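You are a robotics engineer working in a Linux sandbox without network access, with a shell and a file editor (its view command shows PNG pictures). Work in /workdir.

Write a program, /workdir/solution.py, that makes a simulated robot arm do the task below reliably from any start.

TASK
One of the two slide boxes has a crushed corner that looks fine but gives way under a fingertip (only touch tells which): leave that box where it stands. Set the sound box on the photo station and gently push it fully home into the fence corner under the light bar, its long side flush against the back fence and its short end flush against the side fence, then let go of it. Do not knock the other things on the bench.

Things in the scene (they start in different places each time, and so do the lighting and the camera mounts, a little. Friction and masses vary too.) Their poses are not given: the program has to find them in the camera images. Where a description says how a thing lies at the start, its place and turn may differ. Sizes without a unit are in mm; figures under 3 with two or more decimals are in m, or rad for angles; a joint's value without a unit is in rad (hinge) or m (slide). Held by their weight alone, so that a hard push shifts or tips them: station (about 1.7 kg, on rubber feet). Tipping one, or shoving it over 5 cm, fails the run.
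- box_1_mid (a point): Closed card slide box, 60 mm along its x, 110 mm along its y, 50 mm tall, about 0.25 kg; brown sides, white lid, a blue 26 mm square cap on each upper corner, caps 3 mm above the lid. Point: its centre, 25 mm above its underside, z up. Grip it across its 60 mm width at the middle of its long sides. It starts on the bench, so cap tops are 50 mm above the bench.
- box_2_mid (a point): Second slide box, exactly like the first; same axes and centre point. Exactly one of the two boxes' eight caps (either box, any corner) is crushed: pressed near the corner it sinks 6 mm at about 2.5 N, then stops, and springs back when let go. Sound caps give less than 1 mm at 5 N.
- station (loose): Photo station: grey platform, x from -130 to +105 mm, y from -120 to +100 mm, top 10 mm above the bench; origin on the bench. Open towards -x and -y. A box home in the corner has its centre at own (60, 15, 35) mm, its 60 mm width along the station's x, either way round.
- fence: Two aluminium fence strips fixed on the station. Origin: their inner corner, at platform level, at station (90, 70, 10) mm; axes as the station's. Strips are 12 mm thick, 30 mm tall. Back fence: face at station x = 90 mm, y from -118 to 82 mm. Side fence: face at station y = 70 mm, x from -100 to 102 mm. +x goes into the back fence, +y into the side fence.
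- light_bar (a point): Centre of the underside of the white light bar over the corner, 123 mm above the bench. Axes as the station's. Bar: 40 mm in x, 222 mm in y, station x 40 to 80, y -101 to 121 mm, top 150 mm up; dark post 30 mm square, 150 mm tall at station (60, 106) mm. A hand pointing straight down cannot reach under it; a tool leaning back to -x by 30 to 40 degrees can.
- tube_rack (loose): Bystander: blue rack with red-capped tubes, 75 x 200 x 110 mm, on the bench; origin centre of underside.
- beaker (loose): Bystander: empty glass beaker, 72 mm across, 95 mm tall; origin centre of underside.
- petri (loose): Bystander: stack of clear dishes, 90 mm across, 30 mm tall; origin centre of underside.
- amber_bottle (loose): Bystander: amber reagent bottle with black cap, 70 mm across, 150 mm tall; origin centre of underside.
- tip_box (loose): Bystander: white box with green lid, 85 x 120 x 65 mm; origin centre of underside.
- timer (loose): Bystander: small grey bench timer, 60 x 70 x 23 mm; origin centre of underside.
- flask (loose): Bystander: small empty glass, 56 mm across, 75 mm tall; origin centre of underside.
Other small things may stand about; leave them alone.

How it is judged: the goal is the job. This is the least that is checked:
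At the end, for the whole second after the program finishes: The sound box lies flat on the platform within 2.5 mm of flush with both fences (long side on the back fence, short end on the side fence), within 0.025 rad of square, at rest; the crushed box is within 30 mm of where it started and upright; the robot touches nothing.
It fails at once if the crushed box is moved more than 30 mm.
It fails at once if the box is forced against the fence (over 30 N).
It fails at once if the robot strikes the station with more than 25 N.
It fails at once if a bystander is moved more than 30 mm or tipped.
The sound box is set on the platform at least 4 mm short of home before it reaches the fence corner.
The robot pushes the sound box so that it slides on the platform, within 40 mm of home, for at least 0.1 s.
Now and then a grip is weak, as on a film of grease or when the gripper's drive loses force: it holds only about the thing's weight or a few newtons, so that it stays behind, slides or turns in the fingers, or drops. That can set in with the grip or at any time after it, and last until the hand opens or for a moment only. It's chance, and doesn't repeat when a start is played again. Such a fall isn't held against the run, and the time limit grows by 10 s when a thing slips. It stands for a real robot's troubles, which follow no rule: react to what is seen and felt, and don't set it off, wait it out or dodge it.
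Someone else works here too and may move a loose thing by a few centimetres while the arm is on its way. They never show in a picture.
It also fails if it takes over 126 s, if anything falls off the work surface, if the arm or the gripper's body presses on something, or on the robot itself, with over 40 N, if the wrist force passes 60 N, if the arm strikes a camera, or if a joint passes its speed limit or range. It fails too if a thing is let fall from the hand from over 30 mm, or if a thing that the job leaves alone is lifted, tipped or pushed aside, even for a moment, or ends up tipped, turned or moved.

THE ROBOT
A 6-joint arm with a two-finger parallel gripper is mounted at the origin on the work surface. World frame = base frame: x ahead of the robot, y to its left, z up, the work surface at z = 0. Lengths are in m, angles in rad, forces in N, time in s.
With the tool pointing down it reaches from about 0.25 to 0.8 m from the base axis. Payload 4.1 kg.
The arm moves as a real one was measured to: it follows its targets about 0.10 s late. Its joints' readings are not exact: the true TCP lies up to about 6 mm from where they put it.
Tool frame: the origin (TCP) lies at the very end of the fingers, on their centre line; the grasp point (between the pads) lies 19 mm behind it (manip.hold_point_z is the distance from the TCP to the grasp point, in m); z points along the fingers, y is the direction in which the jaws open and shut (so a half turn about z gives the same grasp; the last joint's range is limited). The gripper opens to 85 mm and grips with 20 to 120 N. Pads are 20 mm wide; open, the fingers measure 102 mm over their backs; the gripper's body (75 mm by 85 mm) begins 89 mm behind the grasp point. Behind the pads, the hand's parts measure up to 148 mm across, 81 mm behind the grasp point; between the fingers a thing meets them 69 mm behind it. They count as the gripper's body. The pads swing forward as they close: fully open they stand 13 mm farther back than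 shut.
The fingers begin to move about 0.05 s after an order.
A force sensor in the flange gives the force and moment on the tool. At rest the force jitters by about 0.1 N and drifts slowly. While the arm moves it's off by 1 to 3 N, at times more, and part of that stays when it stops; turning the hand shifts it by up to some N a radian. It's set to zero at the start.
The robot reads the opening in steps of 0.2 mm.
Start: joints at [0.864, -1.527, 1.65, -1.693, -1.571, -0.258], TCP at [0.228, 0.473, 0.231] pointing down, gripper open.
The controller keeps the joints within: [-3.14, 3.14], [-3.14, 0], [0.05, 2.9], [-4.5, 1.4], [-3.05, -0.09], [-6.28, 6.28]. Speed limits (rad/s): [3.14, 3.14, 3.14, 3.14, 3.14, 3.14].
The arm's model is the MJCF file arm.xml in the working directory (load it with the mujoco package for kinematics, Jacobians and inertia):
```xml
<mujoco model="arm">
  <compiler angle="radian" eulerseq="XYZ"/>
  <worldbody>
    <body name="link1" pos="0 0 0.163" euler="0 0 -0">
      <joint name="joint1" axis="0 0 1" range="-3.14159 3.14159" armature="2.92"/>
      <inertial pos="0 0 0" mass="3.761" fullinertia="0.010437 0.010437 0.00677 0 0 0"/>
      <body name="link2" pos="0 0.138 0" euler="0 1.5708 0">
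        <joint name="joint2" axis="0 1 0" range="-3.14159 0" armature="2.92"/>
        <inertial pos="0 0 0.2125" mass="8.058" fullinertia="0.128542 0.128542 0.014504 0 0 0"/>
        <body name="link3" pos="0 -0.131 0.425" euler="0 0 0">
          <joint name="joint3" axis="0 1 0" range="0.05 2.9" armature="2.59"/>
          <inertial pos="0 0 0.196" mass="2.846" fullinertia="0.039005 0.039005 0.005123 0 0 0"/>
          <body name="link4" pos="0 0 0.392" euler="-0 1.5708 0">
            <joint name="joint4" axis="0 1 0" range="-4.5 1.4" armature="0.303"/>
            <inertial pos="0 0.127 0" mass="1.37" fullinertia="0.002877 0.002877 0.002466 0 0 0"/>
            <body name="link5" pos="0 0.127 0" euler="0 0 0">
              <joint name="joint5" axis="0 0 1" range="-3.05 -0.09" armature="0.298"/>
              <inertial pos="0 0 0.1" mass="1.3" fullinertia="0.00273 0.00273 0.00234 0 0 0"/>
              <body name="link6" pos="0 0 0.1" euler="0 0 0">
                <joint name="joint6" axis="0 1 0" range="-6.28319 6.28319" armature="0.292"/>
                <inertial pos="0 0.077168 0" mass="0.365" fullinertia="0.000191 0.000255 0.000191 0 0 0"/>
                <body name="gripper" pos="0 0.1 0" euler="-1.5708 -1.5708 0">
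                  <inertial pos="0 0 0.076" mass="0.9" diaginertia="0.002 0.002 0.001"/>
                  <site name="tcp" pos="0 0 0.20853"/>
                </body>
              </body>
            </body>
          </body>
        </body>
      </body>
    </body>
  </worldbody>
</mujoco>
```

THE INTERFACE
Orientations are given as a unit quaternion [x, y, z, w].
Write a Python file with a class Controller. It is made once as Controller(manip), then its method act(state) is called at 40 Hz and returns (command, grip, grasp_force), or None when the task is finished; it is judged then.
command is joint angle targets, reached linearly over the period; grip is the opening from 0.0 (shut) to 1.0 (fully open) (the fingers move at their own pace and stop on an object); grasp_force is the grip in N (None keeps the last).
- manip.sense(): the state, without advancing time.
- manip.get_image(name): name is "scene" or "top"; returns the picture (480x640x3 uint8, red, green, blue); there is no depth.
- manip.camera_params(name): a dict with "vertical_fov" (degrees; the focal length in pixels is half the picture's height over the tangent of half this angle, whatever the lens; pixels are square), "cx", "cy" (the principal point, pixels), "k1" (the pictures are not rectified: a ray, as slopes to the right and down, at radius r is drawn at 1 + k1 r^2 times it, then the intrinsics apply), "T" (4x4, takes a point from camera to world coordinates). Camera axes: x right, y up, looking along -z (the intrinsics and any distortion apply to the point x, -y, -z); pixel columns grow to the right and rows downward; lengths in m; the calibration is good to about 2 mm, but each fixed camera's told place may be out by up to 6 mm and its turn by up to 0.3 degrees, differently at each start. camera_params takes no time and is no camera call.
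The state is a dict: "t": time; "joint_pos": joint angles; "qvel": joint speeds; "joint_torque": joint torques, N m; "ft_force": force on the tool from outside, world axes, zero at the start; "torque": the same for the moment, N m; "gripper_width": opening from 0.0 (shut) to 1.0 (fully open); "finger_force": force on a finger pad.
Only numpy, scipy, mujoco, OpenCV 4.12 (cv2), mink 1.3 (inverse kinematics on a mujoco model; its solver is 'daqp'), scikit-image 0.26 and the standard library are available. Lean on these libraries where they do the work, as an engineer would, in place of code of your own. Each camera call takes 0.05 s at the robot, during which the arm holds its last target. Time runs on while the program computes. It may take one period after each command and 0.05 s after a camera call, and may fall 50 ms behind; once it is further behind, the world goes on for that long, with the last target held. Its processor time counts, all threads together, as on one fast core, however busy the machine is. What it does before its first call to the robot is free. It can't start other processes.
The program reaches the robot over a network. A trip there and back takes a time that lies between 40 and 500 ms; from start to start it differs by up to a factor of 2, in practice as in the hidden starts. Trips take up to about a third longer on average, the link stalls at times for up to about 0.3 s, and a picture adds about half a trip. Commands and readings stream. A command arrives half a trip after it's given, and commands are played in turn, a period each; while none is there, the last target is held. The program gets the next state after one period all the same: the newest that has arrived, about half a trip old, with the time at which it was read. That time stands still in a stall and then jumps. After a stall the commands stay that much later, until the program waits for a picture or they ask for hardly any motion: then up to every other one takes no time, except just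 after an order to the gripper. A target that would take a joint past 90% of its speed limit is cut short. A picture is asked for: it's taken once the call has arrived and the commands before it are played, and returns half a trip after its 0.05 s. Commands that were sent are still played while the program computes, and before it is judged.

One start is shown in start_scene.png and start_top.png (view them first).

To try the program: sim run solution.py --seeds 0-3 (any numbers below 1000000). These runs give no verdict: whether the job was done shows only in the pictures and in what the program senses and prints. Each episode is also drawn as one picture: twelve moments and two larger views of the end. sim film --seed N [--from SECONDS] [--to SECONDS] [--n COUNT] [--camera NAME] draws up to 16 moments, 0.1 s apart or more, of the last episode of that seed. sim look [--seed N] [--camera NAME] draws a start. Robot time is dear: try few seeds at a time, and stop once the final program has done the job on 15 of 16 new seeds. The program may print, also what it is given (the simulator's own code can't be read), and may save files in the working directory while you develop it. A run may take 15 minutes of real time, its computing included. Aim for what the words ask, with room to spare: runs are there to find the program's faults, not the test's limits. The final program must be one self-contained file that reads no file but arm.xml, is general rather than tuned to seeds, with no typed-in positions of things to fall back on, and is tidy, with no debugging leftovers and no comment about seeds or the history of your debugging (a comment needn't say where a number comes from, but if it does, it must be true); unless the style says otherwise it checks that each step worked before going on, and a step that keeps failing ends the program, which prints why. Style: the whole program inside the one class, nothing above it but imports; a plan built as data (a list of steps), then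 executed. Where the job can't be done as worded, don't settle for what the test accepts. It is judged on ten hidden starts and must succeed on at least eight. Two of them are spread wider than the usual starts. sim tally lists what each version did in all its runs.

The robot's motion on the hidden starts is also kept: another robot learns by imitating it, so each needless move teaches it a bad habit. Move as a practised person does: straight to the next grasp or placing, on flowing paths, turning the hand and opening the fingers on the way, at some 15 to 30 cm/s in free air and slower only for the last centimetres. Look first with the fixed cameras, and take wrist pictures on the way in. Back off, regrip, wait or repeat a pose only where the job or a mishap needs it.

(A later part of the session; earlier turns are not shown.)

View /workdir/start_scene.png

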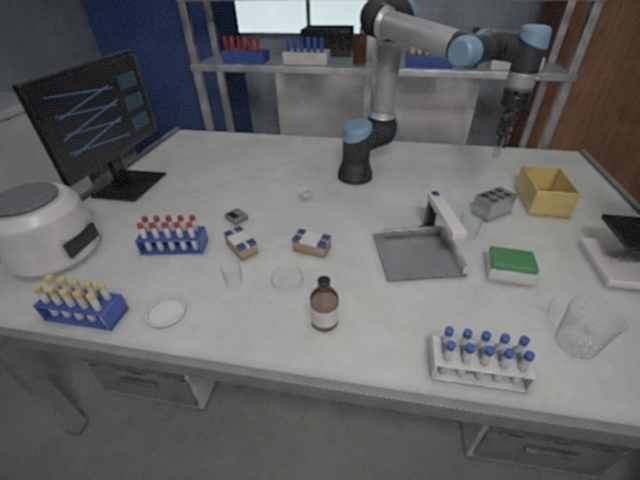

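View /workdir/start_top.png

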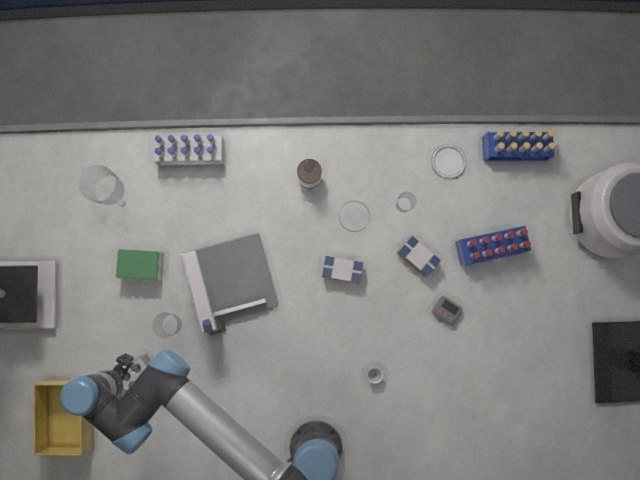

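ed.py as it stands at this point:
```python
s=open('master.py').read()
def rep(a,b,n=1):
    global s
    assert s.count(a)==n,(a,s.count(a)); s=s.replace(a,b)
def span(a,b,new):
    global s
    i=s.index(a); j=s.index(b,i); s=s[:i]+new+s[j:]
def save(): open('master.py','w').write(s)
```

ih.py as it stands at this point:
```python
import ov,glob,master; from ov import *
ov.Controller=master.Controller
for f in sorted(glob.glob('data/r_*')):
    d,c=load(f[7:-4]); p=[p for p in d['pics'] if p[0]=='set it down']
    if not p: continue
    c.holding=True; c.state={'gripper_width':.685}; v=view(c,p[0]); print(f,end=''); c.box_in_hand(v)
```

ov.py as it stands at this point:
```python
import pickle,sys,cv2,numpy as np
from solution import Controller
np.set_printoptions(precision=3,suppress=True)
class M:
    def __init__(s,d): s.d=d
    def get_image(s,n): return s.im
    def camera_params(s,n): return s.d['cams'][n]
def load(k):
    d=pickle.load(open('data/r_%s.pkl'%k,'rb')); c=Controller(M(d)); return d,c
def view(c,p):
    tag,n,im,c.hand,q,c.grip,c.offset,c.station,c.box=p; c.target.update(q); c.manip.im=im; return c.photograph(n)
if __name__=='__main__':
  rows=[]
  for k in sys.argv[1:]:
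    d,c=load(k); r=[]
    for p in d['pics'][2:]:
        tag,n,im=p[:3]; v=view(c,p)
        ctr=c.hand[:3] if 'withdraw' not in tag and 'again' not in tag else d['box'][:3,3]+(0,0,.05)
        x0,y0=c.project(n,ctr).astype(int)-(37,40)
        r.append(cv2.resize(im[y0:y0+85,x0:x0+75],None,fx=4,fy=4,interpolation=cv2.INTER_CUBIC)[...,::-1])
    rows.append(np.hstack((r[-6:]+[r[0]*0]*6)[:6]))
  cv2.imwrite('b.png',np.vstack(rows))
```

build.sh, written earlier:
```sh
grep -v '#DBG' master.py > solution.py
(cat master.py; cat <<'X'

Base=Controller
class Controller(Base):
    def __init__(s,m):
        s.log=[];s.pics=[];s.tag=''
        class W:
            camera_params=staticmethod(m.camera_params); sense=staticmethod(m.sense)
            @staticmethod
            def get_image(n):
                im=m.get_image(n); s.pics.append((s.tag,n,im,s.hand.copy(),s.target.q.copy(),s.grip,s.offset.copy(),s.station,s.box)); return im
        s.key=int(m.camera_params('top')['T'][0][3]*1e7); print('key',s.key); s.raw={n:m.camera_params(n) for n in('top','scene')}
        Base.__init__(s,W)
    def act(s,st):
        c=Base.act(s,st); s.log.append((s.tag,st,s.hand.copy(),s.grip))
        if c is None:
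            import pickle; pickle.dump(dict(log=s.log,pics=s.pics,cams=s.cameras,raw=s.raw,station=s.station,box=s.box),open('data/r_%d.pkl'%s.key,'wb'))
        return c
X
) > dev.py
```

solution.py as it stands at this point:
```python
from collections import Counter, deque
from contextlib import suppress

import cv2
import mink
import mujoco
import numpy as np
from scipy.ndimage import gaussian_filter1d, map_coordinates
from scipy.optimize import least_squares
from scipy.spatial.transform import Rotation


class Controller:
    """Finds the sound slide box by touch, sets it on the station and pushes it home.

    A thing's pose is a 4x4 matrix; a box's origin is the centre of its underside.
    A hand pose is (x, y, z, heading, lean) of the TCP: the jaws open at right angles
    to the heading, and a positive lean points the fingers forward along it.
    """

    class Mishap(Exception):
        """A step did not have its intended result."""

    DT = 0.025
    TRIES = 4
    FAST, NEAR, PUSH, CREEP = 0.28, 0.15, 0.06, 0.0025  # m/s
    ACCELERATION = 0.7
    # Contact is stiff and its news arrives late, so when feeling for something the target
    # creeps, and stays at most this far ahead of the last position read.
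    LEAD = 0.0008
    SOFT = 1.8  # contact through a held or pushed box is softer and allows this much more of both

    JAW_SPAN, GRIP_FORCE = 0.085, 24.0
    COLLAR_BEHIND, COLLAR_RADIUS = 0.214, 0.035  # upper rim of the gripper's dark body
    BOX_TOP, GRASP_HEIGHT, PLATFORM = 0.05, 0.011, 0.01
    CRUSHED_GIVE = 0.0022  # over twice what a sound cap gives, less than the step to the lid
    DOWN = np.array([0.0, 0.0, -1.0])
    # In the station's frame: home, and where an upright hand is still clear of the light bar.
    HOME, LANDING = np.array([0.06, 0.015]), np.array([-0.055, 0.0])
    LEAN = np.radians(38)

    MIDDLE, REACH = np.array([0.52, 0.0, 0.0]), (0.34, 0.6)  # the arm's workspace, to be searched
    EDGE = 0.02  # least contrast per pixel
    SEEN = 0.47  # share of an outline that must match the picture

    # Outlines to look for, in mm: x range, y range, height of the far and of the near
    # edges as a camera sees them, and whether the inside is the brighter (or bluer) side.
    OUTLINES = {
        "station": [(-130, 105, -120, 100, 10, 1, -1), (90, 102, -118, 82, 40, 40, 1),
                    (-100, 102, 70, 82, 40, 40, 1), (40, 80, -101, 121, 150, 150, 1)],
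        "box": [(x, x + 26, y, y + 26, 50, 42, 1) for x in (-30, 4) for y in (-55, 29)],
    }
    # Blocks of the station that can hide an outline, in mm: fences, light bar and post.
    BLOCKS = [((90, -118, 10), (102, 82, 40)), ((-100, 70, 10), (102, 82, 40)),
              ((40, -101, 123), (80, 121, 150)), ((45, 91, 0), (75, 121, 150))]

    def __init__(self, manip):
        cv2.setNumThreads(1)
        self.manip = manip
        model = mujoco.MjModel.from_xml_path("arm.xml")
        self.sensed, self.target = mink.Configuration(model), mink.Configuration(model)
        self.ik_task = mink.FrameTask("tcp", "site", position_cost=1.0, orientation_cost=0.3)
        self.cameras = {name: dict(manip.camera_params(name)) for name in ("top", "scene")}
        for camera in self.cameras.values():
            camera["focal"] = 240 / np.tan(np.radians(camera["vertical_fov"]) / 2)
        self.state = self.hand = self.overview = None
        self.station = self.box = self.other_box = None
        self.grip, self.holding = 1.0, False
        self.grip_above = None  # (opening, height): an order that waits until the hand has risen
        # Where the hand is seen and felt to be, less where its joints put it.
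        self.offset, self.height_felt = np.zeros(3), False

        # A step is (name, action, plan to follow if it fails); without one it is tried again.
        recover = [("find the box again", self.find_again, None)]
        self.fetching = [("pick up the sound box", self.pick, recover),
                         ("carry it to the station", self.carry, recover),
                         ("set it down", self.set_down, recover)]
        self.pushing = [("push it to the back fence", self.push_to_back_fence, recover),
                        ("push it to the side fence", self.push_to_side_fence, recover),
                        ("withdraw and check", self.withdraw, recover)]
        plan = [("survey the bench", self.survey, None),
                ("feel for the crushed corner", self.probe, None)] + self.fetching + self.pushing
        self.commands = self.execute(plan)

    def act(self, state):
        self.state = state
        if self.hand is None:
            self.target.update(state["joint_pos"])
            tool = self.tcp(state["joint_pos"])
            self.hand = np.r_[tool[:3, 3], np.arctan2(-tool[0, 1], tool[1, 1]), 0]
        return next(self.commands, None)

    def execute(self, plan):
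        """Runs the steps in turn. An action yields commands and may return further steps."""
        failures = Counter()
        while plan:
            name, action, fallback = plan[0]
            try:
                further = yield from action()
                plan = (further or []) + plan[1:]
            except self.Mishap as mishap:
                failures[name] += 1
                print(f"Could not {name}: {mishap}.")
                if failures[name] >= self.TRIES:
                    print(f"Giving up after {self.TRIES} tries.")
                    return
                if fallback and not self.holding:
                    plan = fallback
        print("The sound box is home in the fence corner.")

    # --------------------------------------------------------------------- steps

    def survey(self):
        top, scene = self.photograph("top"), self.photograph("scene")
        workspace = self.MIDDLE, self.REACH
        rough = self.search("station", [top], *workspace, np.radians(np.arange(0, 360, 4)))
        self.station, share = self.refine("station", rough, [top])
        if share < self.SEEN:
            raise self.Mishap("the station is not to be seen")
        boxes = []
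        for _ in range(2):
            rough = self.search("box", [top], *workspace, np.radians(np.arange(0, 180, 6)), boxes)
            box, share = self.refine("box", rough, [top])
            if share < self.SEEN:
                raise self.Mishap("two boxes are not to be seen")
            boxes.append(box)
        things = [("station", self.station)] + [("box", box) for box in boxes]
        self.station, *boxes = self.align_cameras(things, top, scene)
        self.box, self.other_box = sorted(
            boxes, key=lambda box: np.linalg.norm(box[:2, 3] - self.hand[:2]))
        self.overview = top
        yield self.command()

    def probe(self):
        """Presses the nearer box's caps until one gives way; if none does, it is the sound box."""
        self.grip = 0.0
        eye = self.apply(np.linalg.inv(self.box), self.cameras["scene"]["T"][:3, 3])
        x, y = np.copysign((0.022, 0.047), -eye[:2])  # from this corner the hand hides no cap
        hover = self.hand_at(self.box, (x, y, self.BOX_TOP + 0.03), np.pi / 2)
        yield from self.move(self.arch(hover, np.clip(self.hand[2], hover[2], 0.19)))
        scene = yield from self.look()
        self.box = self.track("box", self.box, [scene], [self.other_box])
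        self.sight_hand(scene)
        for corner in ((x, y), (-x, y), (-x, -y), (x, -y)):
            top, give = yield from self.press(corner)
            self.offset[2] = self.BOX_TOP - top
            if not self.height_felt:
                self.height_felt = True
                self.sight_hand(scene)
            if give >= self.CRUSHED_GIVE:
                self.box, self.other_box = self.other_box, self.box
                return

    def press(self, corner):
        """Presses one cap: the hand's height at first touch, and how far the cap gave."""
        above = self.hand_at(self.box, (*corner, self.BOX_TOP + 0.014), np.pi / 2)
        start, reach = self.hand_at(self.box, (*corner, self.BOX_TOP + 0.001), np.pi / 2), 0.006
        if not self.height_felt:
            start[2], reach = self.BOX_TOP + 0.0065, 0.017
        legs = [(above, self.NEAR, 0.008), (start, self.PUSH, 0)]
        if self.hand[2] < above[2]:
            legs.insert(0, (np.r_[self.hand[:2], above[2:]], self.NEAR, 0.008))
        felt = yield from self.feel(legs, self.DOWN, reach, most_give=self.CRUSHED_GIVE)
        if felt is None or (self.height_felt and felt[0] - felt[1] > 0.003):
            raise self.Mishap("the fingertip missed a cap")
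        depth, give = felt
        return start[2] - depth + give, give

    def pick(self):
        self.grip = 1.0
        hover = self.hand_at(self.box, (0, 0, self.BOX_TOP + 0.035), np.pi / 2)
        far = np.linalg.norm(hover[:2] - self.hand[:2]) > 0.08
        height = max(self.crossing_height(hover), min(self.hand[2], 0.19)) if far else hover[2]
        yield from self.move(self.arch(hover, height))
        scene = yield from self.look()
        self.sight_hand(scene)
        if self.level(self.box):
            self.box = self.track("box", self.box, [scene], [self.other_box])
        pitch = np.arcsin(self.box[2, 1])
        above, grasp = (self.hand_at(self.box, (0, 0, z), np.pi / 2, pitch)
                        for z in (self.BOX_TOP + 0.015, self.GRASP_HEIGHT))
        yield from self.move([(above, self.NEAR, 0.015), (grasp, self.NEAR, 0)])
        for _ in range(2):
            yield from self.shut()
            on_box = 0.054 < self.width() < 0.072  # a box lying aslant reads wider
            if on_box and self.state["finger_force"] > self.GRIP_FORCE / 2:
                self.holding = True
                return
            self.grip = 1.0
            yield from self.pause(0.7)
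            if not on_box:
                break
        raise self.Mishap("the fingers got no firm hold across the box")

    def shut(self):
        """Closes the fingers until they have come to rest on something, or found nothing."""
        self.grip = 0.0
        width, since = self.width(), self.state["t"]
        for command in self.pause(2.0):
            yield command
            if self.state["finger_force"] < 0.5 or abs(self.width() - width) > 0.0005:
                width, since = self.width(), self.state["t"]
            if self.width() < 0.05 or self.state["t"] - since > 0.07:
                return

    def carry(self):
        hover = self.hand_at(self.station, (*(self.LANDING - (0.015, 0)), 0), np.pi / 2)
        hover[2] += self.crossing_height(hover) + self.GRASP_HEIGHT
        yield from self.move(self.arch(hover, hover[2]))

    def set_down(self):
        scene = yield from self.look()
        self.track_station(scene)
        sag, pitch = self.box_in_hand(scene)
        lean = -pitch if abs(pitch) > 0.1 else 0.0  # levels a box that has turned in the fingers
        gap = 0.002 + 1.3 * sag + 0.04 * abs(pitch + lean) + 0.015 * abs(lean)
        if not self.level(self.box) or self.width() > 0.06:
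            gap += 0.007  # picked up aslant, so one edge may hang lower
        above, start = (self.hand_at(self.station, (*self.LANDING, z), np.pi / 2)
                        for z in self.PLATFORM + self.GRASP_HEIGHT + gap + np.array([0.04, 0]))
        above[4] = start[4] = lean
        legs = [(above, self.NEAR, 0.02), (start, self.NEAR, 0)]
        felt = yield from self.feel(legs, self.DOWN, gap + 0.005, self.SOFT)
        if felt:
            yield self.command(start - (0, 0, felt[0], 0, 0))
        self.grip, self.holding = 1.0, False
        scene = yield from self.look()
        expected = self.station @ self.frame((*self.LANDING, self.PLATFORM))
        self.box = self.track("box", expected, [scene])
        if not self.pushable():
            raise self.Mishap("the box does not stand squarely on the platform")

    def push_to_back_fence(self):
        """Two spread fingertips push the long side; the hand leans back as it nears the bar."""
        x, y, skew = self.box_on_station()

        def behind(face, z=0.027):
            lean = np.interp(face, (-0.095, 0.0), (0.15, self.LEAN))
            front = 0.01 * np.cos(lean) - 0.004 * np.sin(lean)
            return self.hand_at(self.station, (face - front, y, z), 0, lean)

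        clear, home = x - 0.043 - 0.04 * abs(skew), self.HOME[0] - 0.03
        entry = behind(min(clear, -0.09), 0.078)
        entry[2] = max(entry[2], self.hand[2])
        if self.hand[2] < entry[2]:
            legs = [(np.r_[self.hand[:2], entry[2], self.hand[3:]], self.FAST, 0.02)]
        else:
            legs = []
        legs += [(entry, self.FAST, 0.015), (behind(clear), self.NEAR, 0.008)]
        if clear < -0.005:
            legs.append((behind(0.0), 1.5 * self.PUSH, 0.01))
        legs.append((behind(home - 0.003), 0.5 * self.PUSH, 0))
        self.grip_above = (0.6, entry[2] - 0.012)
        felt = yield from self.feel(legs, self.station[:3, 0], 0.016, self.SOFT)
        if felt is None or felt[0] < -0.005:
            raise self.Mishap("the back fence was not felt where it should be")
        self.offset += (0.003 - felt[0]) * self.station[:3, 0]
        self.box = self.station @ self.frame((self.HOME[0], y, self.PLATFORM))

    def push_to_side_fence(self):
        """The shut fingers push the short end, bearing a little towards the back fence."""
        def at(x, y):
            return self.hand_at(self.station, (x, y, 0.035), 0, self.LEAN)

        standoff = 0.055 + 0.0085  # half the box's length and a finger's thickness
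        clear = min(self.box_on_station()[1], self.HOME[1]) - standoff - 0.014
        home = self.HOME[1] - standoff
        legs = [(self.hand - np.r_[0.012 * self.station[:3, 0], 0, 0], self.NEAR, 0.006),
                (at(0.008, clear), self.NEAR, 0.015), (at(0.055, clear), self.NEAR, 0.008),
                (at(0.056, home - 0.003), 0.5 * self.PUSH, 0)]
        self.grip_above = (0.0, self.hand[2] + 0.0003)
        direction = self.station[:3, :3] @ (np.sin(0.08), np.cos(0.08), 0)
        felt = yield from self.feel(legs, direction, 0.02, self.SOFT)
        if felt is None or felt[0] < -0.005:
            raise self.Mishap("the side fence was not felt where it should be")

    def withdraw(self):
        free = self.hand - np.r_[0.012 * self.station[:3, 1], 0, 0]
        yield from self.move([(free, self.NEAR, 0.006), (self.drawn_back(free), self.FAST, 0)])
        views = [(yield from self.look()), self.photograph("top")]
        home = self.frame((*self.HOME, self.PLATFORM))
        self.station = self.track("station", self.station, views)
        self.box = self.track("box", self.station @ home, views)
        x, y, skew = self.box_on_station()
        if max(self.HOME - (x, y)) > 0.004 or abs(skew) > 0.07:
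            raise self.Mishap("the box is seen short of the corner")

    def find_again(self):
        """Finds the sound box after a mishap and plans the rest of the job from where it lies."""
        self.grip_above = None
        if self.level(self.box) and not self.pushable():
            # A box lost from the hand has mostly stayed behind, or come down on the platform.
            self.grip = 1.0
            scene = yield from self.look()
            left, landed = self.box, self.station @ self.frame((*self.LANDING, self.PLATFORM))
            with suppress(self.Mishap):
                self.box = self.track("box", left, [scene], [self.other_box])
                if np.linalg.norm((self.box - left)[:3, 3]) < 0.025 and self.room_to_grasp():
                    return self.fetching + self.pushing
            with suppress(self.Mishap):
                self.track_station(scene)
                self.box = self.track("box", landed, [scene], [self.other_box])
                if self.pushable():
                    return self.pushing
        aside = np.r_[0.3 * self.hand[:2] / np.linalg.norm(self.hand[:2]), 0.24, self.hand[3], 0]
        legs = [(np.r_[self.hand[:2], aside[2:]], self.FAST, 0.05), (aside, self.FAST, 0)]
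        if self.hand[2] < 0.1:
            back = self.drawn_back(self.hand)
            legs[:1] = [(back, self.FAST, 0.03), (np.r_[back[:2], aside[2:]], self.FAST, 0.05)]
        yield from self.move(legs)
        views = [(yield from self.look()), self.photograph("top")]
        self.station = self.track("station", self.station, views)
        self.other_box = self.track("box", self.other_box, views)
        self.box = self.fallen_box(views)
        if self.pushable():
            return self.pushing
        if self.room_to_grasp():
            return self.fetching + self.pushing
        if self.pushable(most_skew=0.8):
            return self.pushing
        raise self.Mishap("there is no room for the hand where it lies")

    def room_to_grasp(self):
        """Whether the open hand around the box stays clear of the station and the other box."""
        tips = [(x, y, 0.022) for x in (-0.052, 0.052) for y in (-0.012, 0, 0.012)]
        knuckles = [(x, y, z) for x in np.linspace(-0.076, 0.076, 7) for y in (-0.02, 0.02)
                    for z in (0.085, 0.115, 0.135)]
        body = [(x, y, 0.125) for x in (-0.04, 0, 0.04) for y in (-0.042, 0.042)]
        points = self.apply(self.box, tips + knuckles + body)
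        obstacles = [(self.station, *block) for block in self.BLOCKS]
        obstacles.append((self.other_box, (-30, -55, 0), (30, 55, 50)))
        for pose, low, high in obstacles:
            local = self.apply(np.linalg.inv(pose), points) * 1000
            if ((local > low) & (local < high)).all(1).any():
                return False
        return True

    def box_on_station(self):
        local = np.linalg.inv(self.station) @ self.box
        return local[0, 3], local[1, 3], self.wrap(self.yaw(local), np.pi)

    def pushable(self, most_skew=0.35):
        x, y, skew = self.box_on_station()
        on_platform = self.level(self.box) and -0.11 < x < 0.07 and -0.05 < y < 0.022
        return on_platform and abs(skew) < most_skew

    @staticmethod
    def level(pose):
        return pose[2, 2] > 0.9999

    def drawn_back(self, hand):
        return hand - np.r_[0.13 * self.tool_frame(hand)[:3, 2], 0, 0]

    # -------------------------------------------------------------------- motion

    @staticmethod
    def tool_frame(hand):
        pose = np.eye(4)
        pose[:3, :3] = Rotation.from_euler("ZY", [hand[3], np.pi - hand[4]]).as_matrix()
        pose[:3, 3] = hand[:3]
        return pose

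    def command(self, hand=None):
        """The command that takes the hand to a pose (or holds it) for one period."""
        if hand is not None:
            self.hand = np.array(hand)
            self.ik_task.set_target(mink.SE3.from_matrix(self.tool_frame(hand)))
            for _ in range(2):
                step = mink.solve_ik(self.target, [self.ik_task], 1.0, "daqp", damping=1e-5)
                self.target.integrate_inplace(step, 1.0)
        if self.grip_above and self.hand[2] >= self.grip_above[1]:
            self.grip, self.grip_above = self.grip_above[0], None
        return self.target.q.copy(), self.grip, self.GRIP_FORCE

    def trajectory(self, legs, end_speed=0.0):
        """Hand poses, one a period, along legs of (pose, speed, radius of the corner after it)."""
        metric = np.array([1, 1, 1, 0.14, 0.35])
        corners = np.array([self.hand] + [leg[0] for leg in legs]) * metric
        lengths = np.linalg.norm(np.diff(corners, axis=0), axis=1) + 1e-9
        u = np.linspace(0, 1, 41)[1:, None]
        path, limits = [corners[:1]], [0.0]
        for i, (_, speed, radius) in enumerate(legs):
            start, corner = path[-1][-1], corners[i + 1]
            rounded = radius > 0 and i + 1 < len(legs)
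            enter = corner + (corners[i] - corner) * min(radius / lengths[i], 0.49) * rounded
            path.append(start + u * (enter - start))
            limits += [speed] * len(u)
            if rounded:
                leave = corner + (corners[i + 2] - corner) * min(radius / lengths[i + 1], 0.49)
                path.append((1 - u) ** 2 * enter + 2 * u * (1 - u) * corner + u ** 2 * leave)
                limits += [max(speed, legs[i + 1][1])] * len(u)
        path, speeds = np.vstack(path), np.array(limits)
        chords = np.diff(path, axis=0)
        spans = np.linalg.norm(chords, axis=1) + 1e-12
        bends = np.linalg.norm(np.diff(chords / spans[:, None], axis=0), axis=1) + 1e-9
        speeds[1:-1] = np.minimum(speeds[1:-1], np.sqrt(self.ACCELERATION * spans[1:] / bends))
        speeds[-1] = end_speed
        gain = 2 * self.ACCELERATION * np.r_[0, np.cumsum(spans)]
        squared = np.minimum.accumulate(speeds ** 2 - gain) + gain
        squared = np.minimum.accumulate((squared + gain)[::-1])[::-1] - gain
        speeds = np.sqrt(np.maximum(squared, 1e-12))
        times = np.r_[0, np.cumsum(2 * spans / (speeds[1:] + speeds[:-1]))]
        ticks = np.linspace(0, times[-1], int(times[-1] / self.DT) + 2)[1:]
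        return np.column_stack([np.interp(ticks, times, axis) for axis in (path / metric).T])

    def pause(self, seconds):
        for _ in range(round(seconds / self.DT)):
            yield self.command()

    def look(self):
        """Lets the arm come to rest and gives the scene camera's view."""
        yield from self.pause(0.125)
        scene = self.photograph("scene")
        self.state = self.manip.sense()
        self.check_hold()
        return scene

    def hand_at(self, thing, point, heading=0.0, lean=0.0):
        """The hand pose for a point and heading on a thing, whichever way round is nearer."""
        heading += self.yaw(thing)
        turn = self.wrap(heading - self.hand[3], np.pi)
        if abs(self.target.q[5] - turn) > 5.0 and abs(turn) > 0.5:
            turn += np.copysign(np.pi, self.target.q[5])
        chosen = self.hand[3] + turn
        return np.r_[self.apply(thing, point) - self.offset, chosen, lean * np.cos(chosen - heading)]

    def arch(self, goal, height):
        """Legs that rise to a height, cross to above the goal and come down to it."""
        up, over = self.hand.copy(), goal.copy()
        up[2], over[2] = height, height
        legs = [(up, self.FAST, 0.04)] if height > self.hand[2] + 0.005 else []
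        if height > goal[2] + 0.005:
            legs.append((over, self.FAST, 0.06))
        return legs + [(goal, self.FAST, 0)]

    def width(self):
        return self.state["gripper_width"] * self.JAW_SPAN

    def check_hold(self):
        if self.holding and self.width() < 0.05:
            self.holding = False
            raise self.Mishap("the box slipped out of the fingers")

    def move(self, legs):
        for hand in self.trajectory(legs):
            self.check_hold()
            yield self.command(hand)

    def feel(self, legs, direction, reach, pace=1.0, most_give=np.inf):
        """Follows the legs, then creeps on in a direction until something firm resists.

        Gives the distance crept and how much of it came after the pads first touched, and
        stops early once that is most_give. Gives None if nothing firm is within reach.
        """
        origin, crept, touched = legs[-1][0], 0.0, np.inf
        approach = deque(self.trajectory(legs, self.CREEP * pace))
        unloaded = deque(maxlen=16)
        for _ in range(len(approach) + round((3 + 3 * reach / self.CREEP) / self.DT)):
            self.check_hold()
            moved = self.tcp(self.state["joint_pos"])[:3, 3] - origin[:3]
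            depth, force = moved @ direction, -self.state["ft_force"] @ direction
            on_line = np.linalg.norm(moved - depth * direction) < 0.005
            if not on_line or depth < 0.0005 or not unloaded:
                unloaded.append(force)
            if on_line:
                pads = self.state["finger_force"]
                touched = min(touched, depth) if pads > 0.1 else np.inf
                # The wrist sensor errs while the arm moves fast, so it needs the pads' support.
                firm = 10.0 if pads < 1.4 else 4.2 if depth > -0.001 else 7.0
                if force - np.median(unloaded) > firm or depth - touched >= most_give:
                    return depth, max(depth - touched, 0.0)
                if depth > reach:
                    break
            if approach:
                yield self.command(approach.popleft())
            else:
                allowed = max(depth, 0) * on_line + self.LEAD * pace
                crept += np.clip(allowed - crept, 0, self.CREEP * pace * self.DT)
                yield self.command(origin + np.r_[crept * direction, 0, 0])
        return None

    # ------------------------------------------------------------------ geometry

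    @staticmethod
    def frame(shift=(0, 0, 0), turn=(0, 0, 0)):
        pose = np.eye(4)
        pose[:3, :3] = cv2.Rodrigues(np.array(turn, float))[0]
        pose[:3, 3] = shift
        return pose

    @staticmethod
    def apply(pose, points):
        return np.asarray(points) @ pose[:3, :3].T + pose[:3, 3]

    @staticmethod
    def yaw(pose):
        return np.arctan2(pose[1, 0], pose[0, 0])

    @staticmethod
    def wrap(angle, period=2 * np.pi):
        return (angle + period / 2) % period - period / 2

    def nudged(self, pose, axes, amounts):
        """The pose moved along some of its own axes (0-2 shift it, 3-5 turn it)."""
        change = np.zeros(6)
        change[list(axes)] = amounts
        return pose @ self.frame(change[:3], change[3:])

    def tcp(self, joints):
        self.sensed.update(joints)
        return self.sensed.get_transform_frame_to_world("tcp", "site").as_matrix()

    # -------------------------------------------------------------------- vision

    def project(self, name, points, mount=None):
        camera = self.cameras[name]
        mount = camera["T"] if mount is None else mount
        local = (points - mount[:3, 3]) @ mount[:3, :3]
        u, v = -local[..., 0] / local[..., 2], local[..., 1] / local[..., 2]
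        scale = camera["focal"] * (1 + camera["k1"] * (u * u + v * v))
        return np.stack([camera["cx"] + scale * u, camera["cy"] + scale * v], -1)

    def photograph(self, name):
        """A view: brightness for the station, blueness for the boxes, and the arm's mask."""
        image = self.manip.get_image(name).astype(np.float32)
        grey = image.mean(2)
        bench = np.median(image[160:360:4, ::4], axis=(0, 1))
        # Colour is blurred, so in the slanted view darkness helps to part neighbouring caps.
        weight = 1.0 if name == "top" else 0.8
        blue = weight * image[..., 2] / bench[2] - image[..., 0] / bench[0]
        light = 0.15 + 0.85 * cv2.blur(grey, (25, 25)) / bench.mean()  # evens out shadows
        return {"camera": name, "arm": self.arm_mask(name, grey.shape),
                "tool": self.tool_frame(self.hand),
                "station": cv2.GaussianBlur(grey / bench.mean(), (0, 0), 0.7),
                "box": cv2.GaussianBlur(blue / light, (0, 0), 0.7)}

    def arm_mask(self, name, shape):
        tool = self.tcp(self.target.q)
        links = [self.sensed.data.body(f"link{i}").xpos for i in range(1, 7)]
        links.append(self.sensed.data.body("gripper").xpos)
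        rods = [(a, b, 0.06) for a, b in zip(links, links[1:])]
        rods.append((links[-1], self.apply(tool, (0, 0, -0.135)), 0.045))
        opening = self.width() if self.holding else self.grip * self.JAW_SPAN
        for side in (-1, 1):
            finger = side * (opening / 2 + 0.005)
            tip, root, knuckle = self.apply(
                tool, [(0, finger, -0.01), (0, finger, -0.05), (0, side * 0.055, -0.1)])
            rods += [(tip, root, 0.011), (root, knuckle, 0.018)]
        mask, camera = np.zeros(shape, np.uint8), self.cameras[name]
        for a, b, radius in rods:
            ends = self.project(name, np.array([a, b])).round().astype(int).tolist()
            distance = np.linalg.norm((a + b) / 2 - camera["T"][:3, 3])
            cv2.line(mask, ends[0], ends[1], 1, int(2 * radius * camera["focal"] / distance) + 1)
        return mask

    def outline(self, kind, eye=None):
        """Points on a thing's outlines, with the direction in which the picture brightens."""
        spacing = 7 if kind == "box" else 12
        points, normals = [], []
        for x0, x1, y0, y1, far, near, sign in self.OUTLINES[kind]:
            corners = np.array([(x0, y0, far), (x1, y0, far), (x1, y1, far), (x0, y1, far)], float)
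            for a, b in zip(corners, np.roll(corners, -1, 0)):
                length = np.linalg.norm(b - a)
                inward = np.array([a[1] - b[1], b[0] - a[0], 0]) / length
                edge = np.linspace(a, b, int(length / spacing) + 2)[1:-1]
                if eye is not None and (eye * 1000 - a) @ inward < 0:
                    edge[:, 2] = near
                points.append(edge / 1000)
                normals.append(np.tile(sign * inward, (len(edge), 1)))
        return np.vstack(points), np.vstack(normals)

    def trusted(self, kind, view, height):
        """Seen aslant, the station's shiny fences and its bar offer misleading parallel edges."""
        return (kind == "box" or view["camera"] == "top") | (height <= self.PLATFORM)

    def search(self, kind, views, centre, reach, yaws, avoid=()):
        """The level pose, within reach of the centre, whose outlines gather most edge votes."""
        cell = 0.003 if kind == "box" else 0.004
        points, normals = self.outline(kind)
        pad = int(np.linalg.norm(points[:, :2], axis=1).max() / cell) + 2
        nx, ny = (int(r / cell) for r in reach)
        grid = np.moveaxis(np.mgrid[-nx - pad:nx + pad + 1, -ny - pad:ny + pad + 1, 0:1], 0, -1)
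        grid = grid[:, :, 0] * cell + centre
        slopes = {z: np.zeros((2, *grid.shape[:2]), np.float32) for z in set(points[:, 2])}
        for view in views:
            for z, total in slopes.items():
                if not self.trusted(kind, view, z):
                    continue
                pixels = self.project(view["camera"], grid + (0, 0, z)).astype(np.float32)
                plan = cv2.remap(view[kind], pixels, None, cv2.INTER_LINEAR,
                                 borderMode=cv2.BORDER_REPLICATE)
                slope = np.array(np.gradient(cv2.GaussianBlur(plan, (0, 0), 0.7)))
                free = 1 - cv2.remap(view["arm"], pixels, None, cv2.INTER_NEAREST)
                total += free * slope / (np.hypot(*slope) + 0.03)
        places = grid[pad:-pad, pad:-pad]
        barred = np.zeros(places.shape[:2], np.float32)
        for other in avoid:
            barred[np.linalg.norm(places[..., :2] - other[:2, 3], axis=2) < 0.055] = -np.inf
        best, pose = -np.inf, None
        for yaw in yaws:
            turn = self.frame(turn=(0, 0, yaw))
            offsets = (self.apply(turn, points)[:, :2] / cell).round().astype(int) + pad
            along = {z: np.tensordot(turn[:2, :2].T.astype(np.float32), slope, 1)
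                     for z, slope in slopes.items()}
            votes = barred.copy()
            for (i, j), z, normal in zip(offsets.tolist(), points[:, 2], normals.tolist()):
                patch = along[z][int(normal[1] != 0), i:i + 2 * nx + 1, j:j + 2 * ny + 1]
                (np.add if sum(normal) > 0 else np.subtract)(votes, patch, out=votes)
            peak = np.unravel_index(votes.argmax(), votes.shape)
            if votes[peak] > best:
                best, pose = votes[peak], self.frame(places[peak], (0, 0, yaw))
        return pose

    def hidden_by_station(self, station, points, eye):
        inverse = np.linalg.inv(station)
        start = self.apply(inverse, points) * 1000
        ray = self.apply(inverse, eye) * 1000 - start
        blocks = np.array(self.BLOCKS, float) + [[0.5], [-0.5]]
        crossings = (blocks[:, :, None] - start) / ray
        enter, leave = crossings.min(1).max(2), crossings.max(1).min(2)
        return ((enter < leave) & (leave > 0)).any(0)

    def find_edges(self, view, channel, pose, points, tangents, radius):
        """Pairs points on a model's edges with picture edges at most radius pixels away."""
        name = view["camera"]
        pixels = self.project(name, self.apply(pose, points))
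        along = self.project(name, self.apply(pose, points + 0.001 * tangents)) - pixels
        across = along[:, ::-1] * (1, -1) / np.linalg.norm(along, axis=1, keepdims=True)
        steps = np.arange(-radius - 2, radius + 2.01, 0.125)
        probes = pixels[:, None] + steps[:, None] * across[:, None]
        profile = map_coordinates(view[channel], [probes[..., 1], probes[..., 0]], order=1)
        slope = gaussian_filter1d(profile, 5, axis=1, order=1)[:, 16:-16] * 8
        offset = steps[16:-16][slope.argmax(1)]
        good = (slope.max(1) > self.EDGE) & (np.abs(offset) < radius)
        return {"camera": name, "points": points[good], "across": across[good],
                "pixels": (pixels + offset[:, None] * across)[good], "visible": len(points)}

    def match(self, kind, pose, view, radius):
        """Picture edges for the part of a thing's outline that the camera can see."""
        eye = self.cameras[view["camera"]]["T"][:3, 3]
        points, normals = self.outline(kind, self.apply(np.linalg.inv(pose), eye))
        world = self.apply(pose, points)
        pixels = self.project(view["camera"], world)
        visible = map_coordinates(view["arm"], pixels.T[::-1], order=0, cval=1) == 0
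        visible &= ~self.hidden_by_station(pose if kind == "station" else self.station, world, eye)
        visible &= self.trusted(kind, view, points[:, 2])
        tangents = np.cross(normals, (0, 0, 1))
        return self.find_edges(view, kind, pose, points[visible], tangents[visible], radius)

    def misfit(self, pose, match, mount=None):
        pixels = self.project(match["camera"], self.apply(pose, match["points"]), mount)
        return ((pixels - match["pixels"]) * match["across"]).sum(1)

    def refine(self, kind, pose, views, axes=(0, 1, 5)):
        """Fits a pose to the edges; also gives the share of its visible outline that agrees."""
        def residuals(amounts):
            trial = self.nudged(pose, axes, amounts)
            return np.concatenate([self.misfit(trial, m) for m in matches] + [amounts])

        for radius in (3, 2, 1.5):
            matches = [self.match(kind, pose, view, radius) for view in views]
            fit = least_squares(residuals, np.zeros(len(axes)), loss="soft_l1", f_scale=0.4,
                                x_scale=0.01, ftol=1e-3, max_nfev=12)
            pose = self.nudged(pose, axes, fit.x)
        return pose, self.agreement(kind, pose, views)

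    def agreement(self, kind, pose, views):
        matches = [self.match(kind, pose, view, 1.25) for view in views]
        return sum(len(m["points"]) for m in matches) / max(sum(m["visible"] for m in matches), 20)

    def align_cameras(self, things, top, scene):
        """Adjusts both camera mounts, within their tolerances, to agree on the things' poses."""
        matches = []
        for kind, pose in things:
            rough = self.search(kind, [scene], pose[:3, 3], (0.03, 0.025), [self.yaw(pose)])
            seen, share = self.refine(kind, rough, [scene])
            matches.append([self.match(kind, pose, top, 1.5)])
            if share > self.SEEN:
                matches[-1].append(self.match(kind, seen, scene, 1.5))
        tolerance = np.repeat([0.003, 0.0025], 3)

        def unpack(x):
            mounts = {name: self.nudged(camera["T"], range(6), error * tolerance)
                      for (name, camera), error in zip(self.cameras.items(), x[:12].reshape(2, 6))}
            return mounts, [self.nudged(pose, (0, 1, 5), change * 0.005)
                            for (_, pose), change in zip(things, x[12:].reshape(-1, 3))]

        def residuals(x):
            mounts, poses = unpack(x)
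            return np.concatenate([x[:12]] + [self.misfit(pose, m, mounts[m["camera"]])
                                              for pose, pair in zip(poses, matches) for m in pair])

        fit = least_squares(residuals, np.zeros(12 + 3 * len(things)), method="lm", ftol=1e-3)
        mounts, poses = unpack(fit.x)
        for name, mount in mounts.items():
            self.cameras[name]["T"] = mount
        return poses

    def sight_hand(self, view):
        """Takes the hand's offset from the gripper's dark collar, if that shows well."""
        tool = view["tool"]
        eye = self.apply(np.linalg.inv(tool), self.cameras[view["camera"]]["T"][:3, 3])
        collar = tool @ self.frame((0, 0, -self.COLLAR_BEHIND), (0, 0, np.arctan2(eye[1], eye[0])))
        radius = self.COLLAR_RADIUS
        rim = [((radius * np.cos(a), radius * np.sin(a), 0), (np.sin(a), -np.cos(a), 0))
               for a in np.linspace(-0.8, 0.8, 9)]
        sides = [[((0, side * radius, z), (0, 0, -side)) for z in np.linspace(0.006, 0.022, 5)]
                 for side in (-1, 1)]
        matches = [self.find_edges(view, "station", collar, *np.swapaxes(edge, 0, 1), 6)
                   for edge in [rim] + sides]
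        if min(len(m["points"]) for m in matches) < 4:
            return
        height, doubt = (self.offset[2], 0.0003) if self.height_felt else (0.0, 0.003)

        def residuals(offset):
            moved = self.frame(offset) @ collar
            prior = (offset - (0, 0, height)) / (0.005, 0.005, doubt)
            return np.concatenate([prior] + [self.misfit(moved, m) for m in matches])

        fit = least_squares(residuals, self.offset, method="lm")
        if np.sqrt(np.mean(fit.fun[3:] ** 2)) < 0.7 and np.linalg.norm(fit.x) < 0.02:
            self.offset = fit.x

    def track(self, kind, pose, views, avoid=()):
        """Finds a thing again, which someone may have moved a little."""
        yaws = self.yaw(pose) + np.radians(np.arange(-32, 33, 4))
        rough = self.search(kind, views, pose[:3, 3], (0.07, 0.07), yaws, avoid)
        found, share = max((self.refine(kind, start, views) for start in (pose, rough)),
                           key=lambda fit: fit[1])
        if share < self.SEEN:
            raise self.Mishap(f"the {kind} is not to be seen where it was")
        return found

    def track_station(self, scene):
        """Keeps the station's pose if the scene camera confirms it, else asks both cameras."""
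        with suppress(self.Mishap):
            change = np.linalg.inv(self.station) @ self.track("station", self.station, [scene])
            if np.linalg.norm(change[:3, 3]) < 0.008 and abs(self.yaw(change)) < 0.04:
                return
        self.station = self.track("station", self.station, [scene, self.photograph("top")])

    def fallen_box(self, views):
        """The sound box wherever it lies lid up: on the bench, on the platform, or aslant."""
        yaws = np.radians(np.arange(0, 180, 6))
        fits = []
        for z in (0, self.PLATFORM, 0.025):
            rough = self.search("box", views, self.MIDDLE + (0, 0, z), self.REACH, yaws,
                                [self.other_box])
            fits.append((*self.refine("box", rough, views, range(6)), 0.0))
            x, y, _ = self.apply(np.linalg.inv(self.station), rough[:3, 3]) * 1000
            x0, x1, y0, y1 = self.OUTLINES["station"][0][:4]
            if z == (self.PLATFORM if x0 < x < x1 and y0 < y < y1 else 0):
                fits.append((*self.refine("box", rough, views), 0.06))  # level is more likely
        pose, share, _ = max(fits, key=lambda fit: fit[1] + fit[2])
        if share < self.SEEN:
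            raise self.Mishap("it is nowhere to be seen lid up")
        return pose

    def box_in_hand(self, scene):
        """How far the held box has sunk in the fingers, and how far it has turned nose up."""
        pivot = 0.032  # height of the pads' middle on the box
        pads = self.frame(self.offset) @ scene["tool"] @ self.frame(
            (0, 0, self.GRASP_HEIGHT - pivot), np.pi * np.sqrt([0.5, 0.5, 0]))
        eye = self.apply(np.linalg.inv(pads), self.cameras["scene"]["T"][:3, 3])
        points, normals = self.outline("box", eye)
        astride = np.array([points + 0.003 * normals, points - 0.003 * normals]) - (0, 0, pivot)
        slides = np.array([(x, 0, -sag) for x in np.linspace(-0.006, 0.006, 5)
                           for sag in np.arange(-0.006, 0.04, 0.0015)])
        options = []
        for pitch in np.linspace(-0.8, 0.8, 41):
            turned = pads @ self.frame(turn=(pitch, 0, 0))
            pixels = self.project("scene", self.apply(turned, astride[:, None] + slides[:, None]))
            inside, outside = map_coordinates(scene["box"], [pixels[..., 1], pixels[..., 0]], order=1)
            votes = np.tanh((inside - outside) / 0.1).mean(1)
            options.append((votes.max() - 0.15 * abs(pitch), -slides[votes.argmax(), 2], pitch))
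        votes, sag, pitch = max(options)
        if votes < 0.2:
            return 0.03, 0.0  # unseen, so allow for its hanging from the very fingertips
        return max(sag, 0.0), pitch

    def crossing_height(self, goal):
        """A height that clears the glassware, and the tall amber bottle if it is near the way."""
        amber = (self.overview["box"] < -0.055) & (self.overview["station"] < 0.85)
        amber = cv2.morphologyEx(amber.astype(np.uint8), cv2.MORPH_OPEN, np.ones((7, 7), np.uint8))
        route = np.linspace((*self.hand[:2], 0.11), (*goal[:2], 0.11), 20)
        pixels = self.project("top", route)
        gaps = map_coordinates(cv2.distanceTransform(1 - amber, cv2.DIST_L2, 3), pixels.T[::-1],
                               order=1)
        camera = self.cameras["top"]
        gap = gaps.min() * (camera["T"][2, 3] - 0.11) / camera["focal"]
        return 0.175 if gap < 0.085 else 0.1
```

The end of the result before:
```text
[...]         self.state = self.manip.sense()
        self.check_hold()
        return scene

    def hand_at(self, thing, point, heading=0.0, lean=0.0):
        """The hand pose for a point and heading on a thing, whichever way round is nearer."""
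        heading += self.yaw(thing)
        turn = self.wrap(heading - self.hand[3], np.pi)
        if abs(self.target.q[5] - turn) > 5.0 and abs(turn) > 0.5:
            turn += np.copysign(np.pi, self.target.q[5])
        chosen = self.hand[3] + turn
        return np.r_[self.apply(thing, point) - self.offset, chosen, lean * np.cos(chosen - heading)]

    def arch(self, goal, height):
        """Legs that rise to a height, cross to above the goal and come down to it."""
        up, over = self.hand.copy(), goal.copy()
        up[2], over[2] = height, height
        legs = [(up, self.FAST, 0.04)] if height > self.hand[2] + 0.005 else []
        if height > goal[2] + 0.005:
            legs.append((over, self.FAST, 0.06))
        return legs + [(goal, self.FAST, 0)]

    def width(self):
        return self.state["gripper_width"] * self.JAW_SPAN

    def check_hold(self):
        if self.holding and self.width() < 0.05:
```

```bash
cd /workdir; python - <<'E'
from ed import *
rep('''    def pick(self):
        self.grip = 1.0
''','''    def pick(self):
        self.grip_above = (1.0, self.BOX_TOP + 0.01 - self.offset[2])  # once clear of the caps
''')
rep('''        start, reach = self.hand_at(self.box, (*corner, self.BOX_TOP + 0.001), np.pi / 2), 0.006
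''','''        start, reach = self.hand_at(self.box, (*corner, self.BOX_TOP + 0.0012), np.pi / 2), 0.006
''')
rep("< -0.055)","< -0.048)"); rep("np.ones((7, 7)","np.ones((8, 8)")
rep('''        return np.r_[self.apply(thing, point) - self.offset, chosen, lean * np.cos(chosen - heading)]''','''        lean *= np.cos(chosen - heading)
        return np.r_[self.apply(thing, point) - self.offset, chosen, lean]''')
rep('''map_coordinates(scene["box"], [pixels[..., 1], pixels[..., 0]], order=1)''','''map_coordinates(scene["box"], pixels.T[::-1], order=1).T''')
rep("            front = 0.01 * np.cos(lean) - 0.004 * np.sin(lean)\n","            front = 0.01 * np.cos(lean) - 0.004 * np.sin(lean)  # the fingertips' leading edge\n")
rep("# Blocks of the station that can hide an outline, in mm","# The station's raised blocks, in mm")
save()
E
sh build.sh; awk 'length>100' solution.py; python ih.py | head -4; sim run solution.py --seeds 100-107
```

```text
data/r_3942651.pkl   in hand 1.5 0.0 0.69
data/r_3953212.pkl   in hand -0.0 -0.04 0.56
data/r_4012267.pkl   in hand 24.0 0.0 0.19
data/r_4016838.pkl   in hand -6.0 -0.4 0.26
seed 100: ran (40.2 s, 0.38 s of it while the program computed)
  peaks (forces smoothed over 0.04 s; joint_speed as a share of its limit): {'wrist_N': 16.81, 'joint_speed': 0.53}
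  printed:
    The sound box is home in the fence corner.
seed 101: ran (38.68 s, 0.38 s of it while the program computed)
  peaks (forces smoothed over 0.04 s; joint_speed as a share of its limit): {'wrist_N': 13.86, 'joint_speed': 0.54}
  printed:
    The sound box is home in the fence corner.
seed 102: ran (31.9 s, 0.38 s of it while the program computed)
  peaks (forces smoothed over 0.04 s; joint_speed as a share of its limit): {'wrist_N': 12.63, 'joint_speed': 0.53}; upsets: ['box_1 was moved 26 mm at 4.2 s']
  printed:
    The sound box is home in the fence corner.
seed 103: ran (36.16 s, 0.38 s of it while the program computed)
  peaks (forces smoothed over 0.04 s; joint_speed as a share of its limit): {'wrist_N': 15.63, 'joint_speed': 0.67}; upsets: ['box_1 was moved 18 mm at 3.7 s']
  printed:
    The sound box is home in the fence corner.
seed 104: ran (35.59 s, 0.36 s of it while the program computed)
  peaks (forces smoothed over 0.04 s; joint_speed as a share of its limit): {'wrist_N': 16.37, 'joint_speed': 0.54}
  printed:
    The sound box is home in the fence corner.
seed 105: ran (33.27 s, 0.39 s of it while the program computed)
  peaks (forces smoothed over 0.04 s; joint_speed as a share of its limit): {'wrist_N': 16.17, 'joint_speed': 0.54}; upsets: ['box_1 was moved 29 mm at 4.1 s']
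  printed:
    The sound box is home in the fence corner.
seed 106: ran (34.58 s, 0.4 s of it while the program computed)
  peaks (forces smoothed over 0.04 s; joint_speed as a share of its limit): {'wrist_N': 11.24, 'joint_speed': 0.55}
  printed:
    The sound box is home in the fence corner.
seed 107: ran (72.24 s, 1.12 s of it while the program computed)
  peaks (forces smoothed over 0.04 s; joint_speed as a share of its limit): {'wrist_N': 13.94, 'joint_speed': 0.41}
  printed:
    Could not set it down: the box is not to be seen where it was.
    Could not set it down: the box is not to be seen where it was.
    Could not set it down: the box is not to be seen where it was.
    The sound box is home in the fence corner.
seed 100 drawn, picture: /workdir/pics/film_37_100.png
seed 101 drawn, picture: /workdir/pics/film_37_101.png
seed 102 drawn, picture: /workdir/pics/film_37_102.png
seed 103 drawn, picture: /workdir/pics/film_37_103.png
seed 104 drawn, picture: /workdir/pics/film_37_104.png
seed 105 drawn, picture: /workdir/pics/film_37_105.png
seed 106 drawn, picture: /workdir/pics/film_37_106.png
seed 107 drawn, picture: /workdir/pics/film_37_107.png
8 run
```

```bash
cd /workdir; sed 's/TRIES = 4/TRIES = 1/' dev.py > dev1.py; sim run dev1.py --seeds 107 | tee log; k=$(awk '/key/{print $2}' log); python - $k <<'E'
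from ov import *
d,c=load(sys.argv[1]); r=[]
for p in d['pics'][-2:]:
    v=view(c,p); b=c.station@c.frame((*c.LANDING,.01)); x0,y0=c.project('scene',c.hand[:3]).astype(int)-(45,55); im=p[2].copy()
    for m in(0,1):
        im[...,1]+=v['arm']*np.uint8(15*m); r.append(cv2.resize(im[y0:y0+90,x0:x0+90],None,fx=5,fy=5,interpolation=cv2.INTER_CUBIC)[...,::-1])
print(c.match('box',b,v,2)['visible'])
cv2.imwrite('b.png',np.hstack(r))
E
```

View /workdir/b.png

```text
seed 107: ran (22.81 s, 0.37 s of it while the program computed)
  peaks (forces smoothed over 0.04 s; joint_speed as a share of its limit): {'wrist_N': 13.85, 'joint_speed': 0.41}
  printed:
    key 3976914
    0.0 survey the bench
       [array([0.651, 0.114, 1.892]), array([ 0.487, -0.125,  0.019]), array([ 0.515, -0.317,  1.905])]
    1.3 feel for the crushed corner
       track box [-0.7  0.3  0. ] 0.004 0.73
       collar [ 4.7 -3.2 -2.3] 0.27
       felt 3.69 give 0.06 z 52.8 pads 2.3
       collar [ 3.7 -3.6 -2.9] 0.27
       felt 3.01 give 2.23 z 51.1 pads 0.6
    11.7 pick up the sound box
       gap to tall 0.286
       collar [ 5.2 -2.6 -3.3] 0.3
       track box [-0.1  0.5  0. ] 0.006 0.85
       width 0.05855444964871195 27.32951357960701
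    15.5 carry it to the station
       gap to tall 0.134
    17.8 set it down
       track station [-1.7 -0.1  0. ] 0.001 1.0
       in hand -3.0 -0.04 0.33
       felt 2.19 give 49.73 z 25.7 pads 27.2
       track box [-2.5  1.8  0. ] 0.001 0.29
    Could not set it down: the box is not to be seen where it was.
    Giving up after 1 tries.
seed 107 drawn, picture: /workdir/pics/film_38_107.png
1 run
38
```

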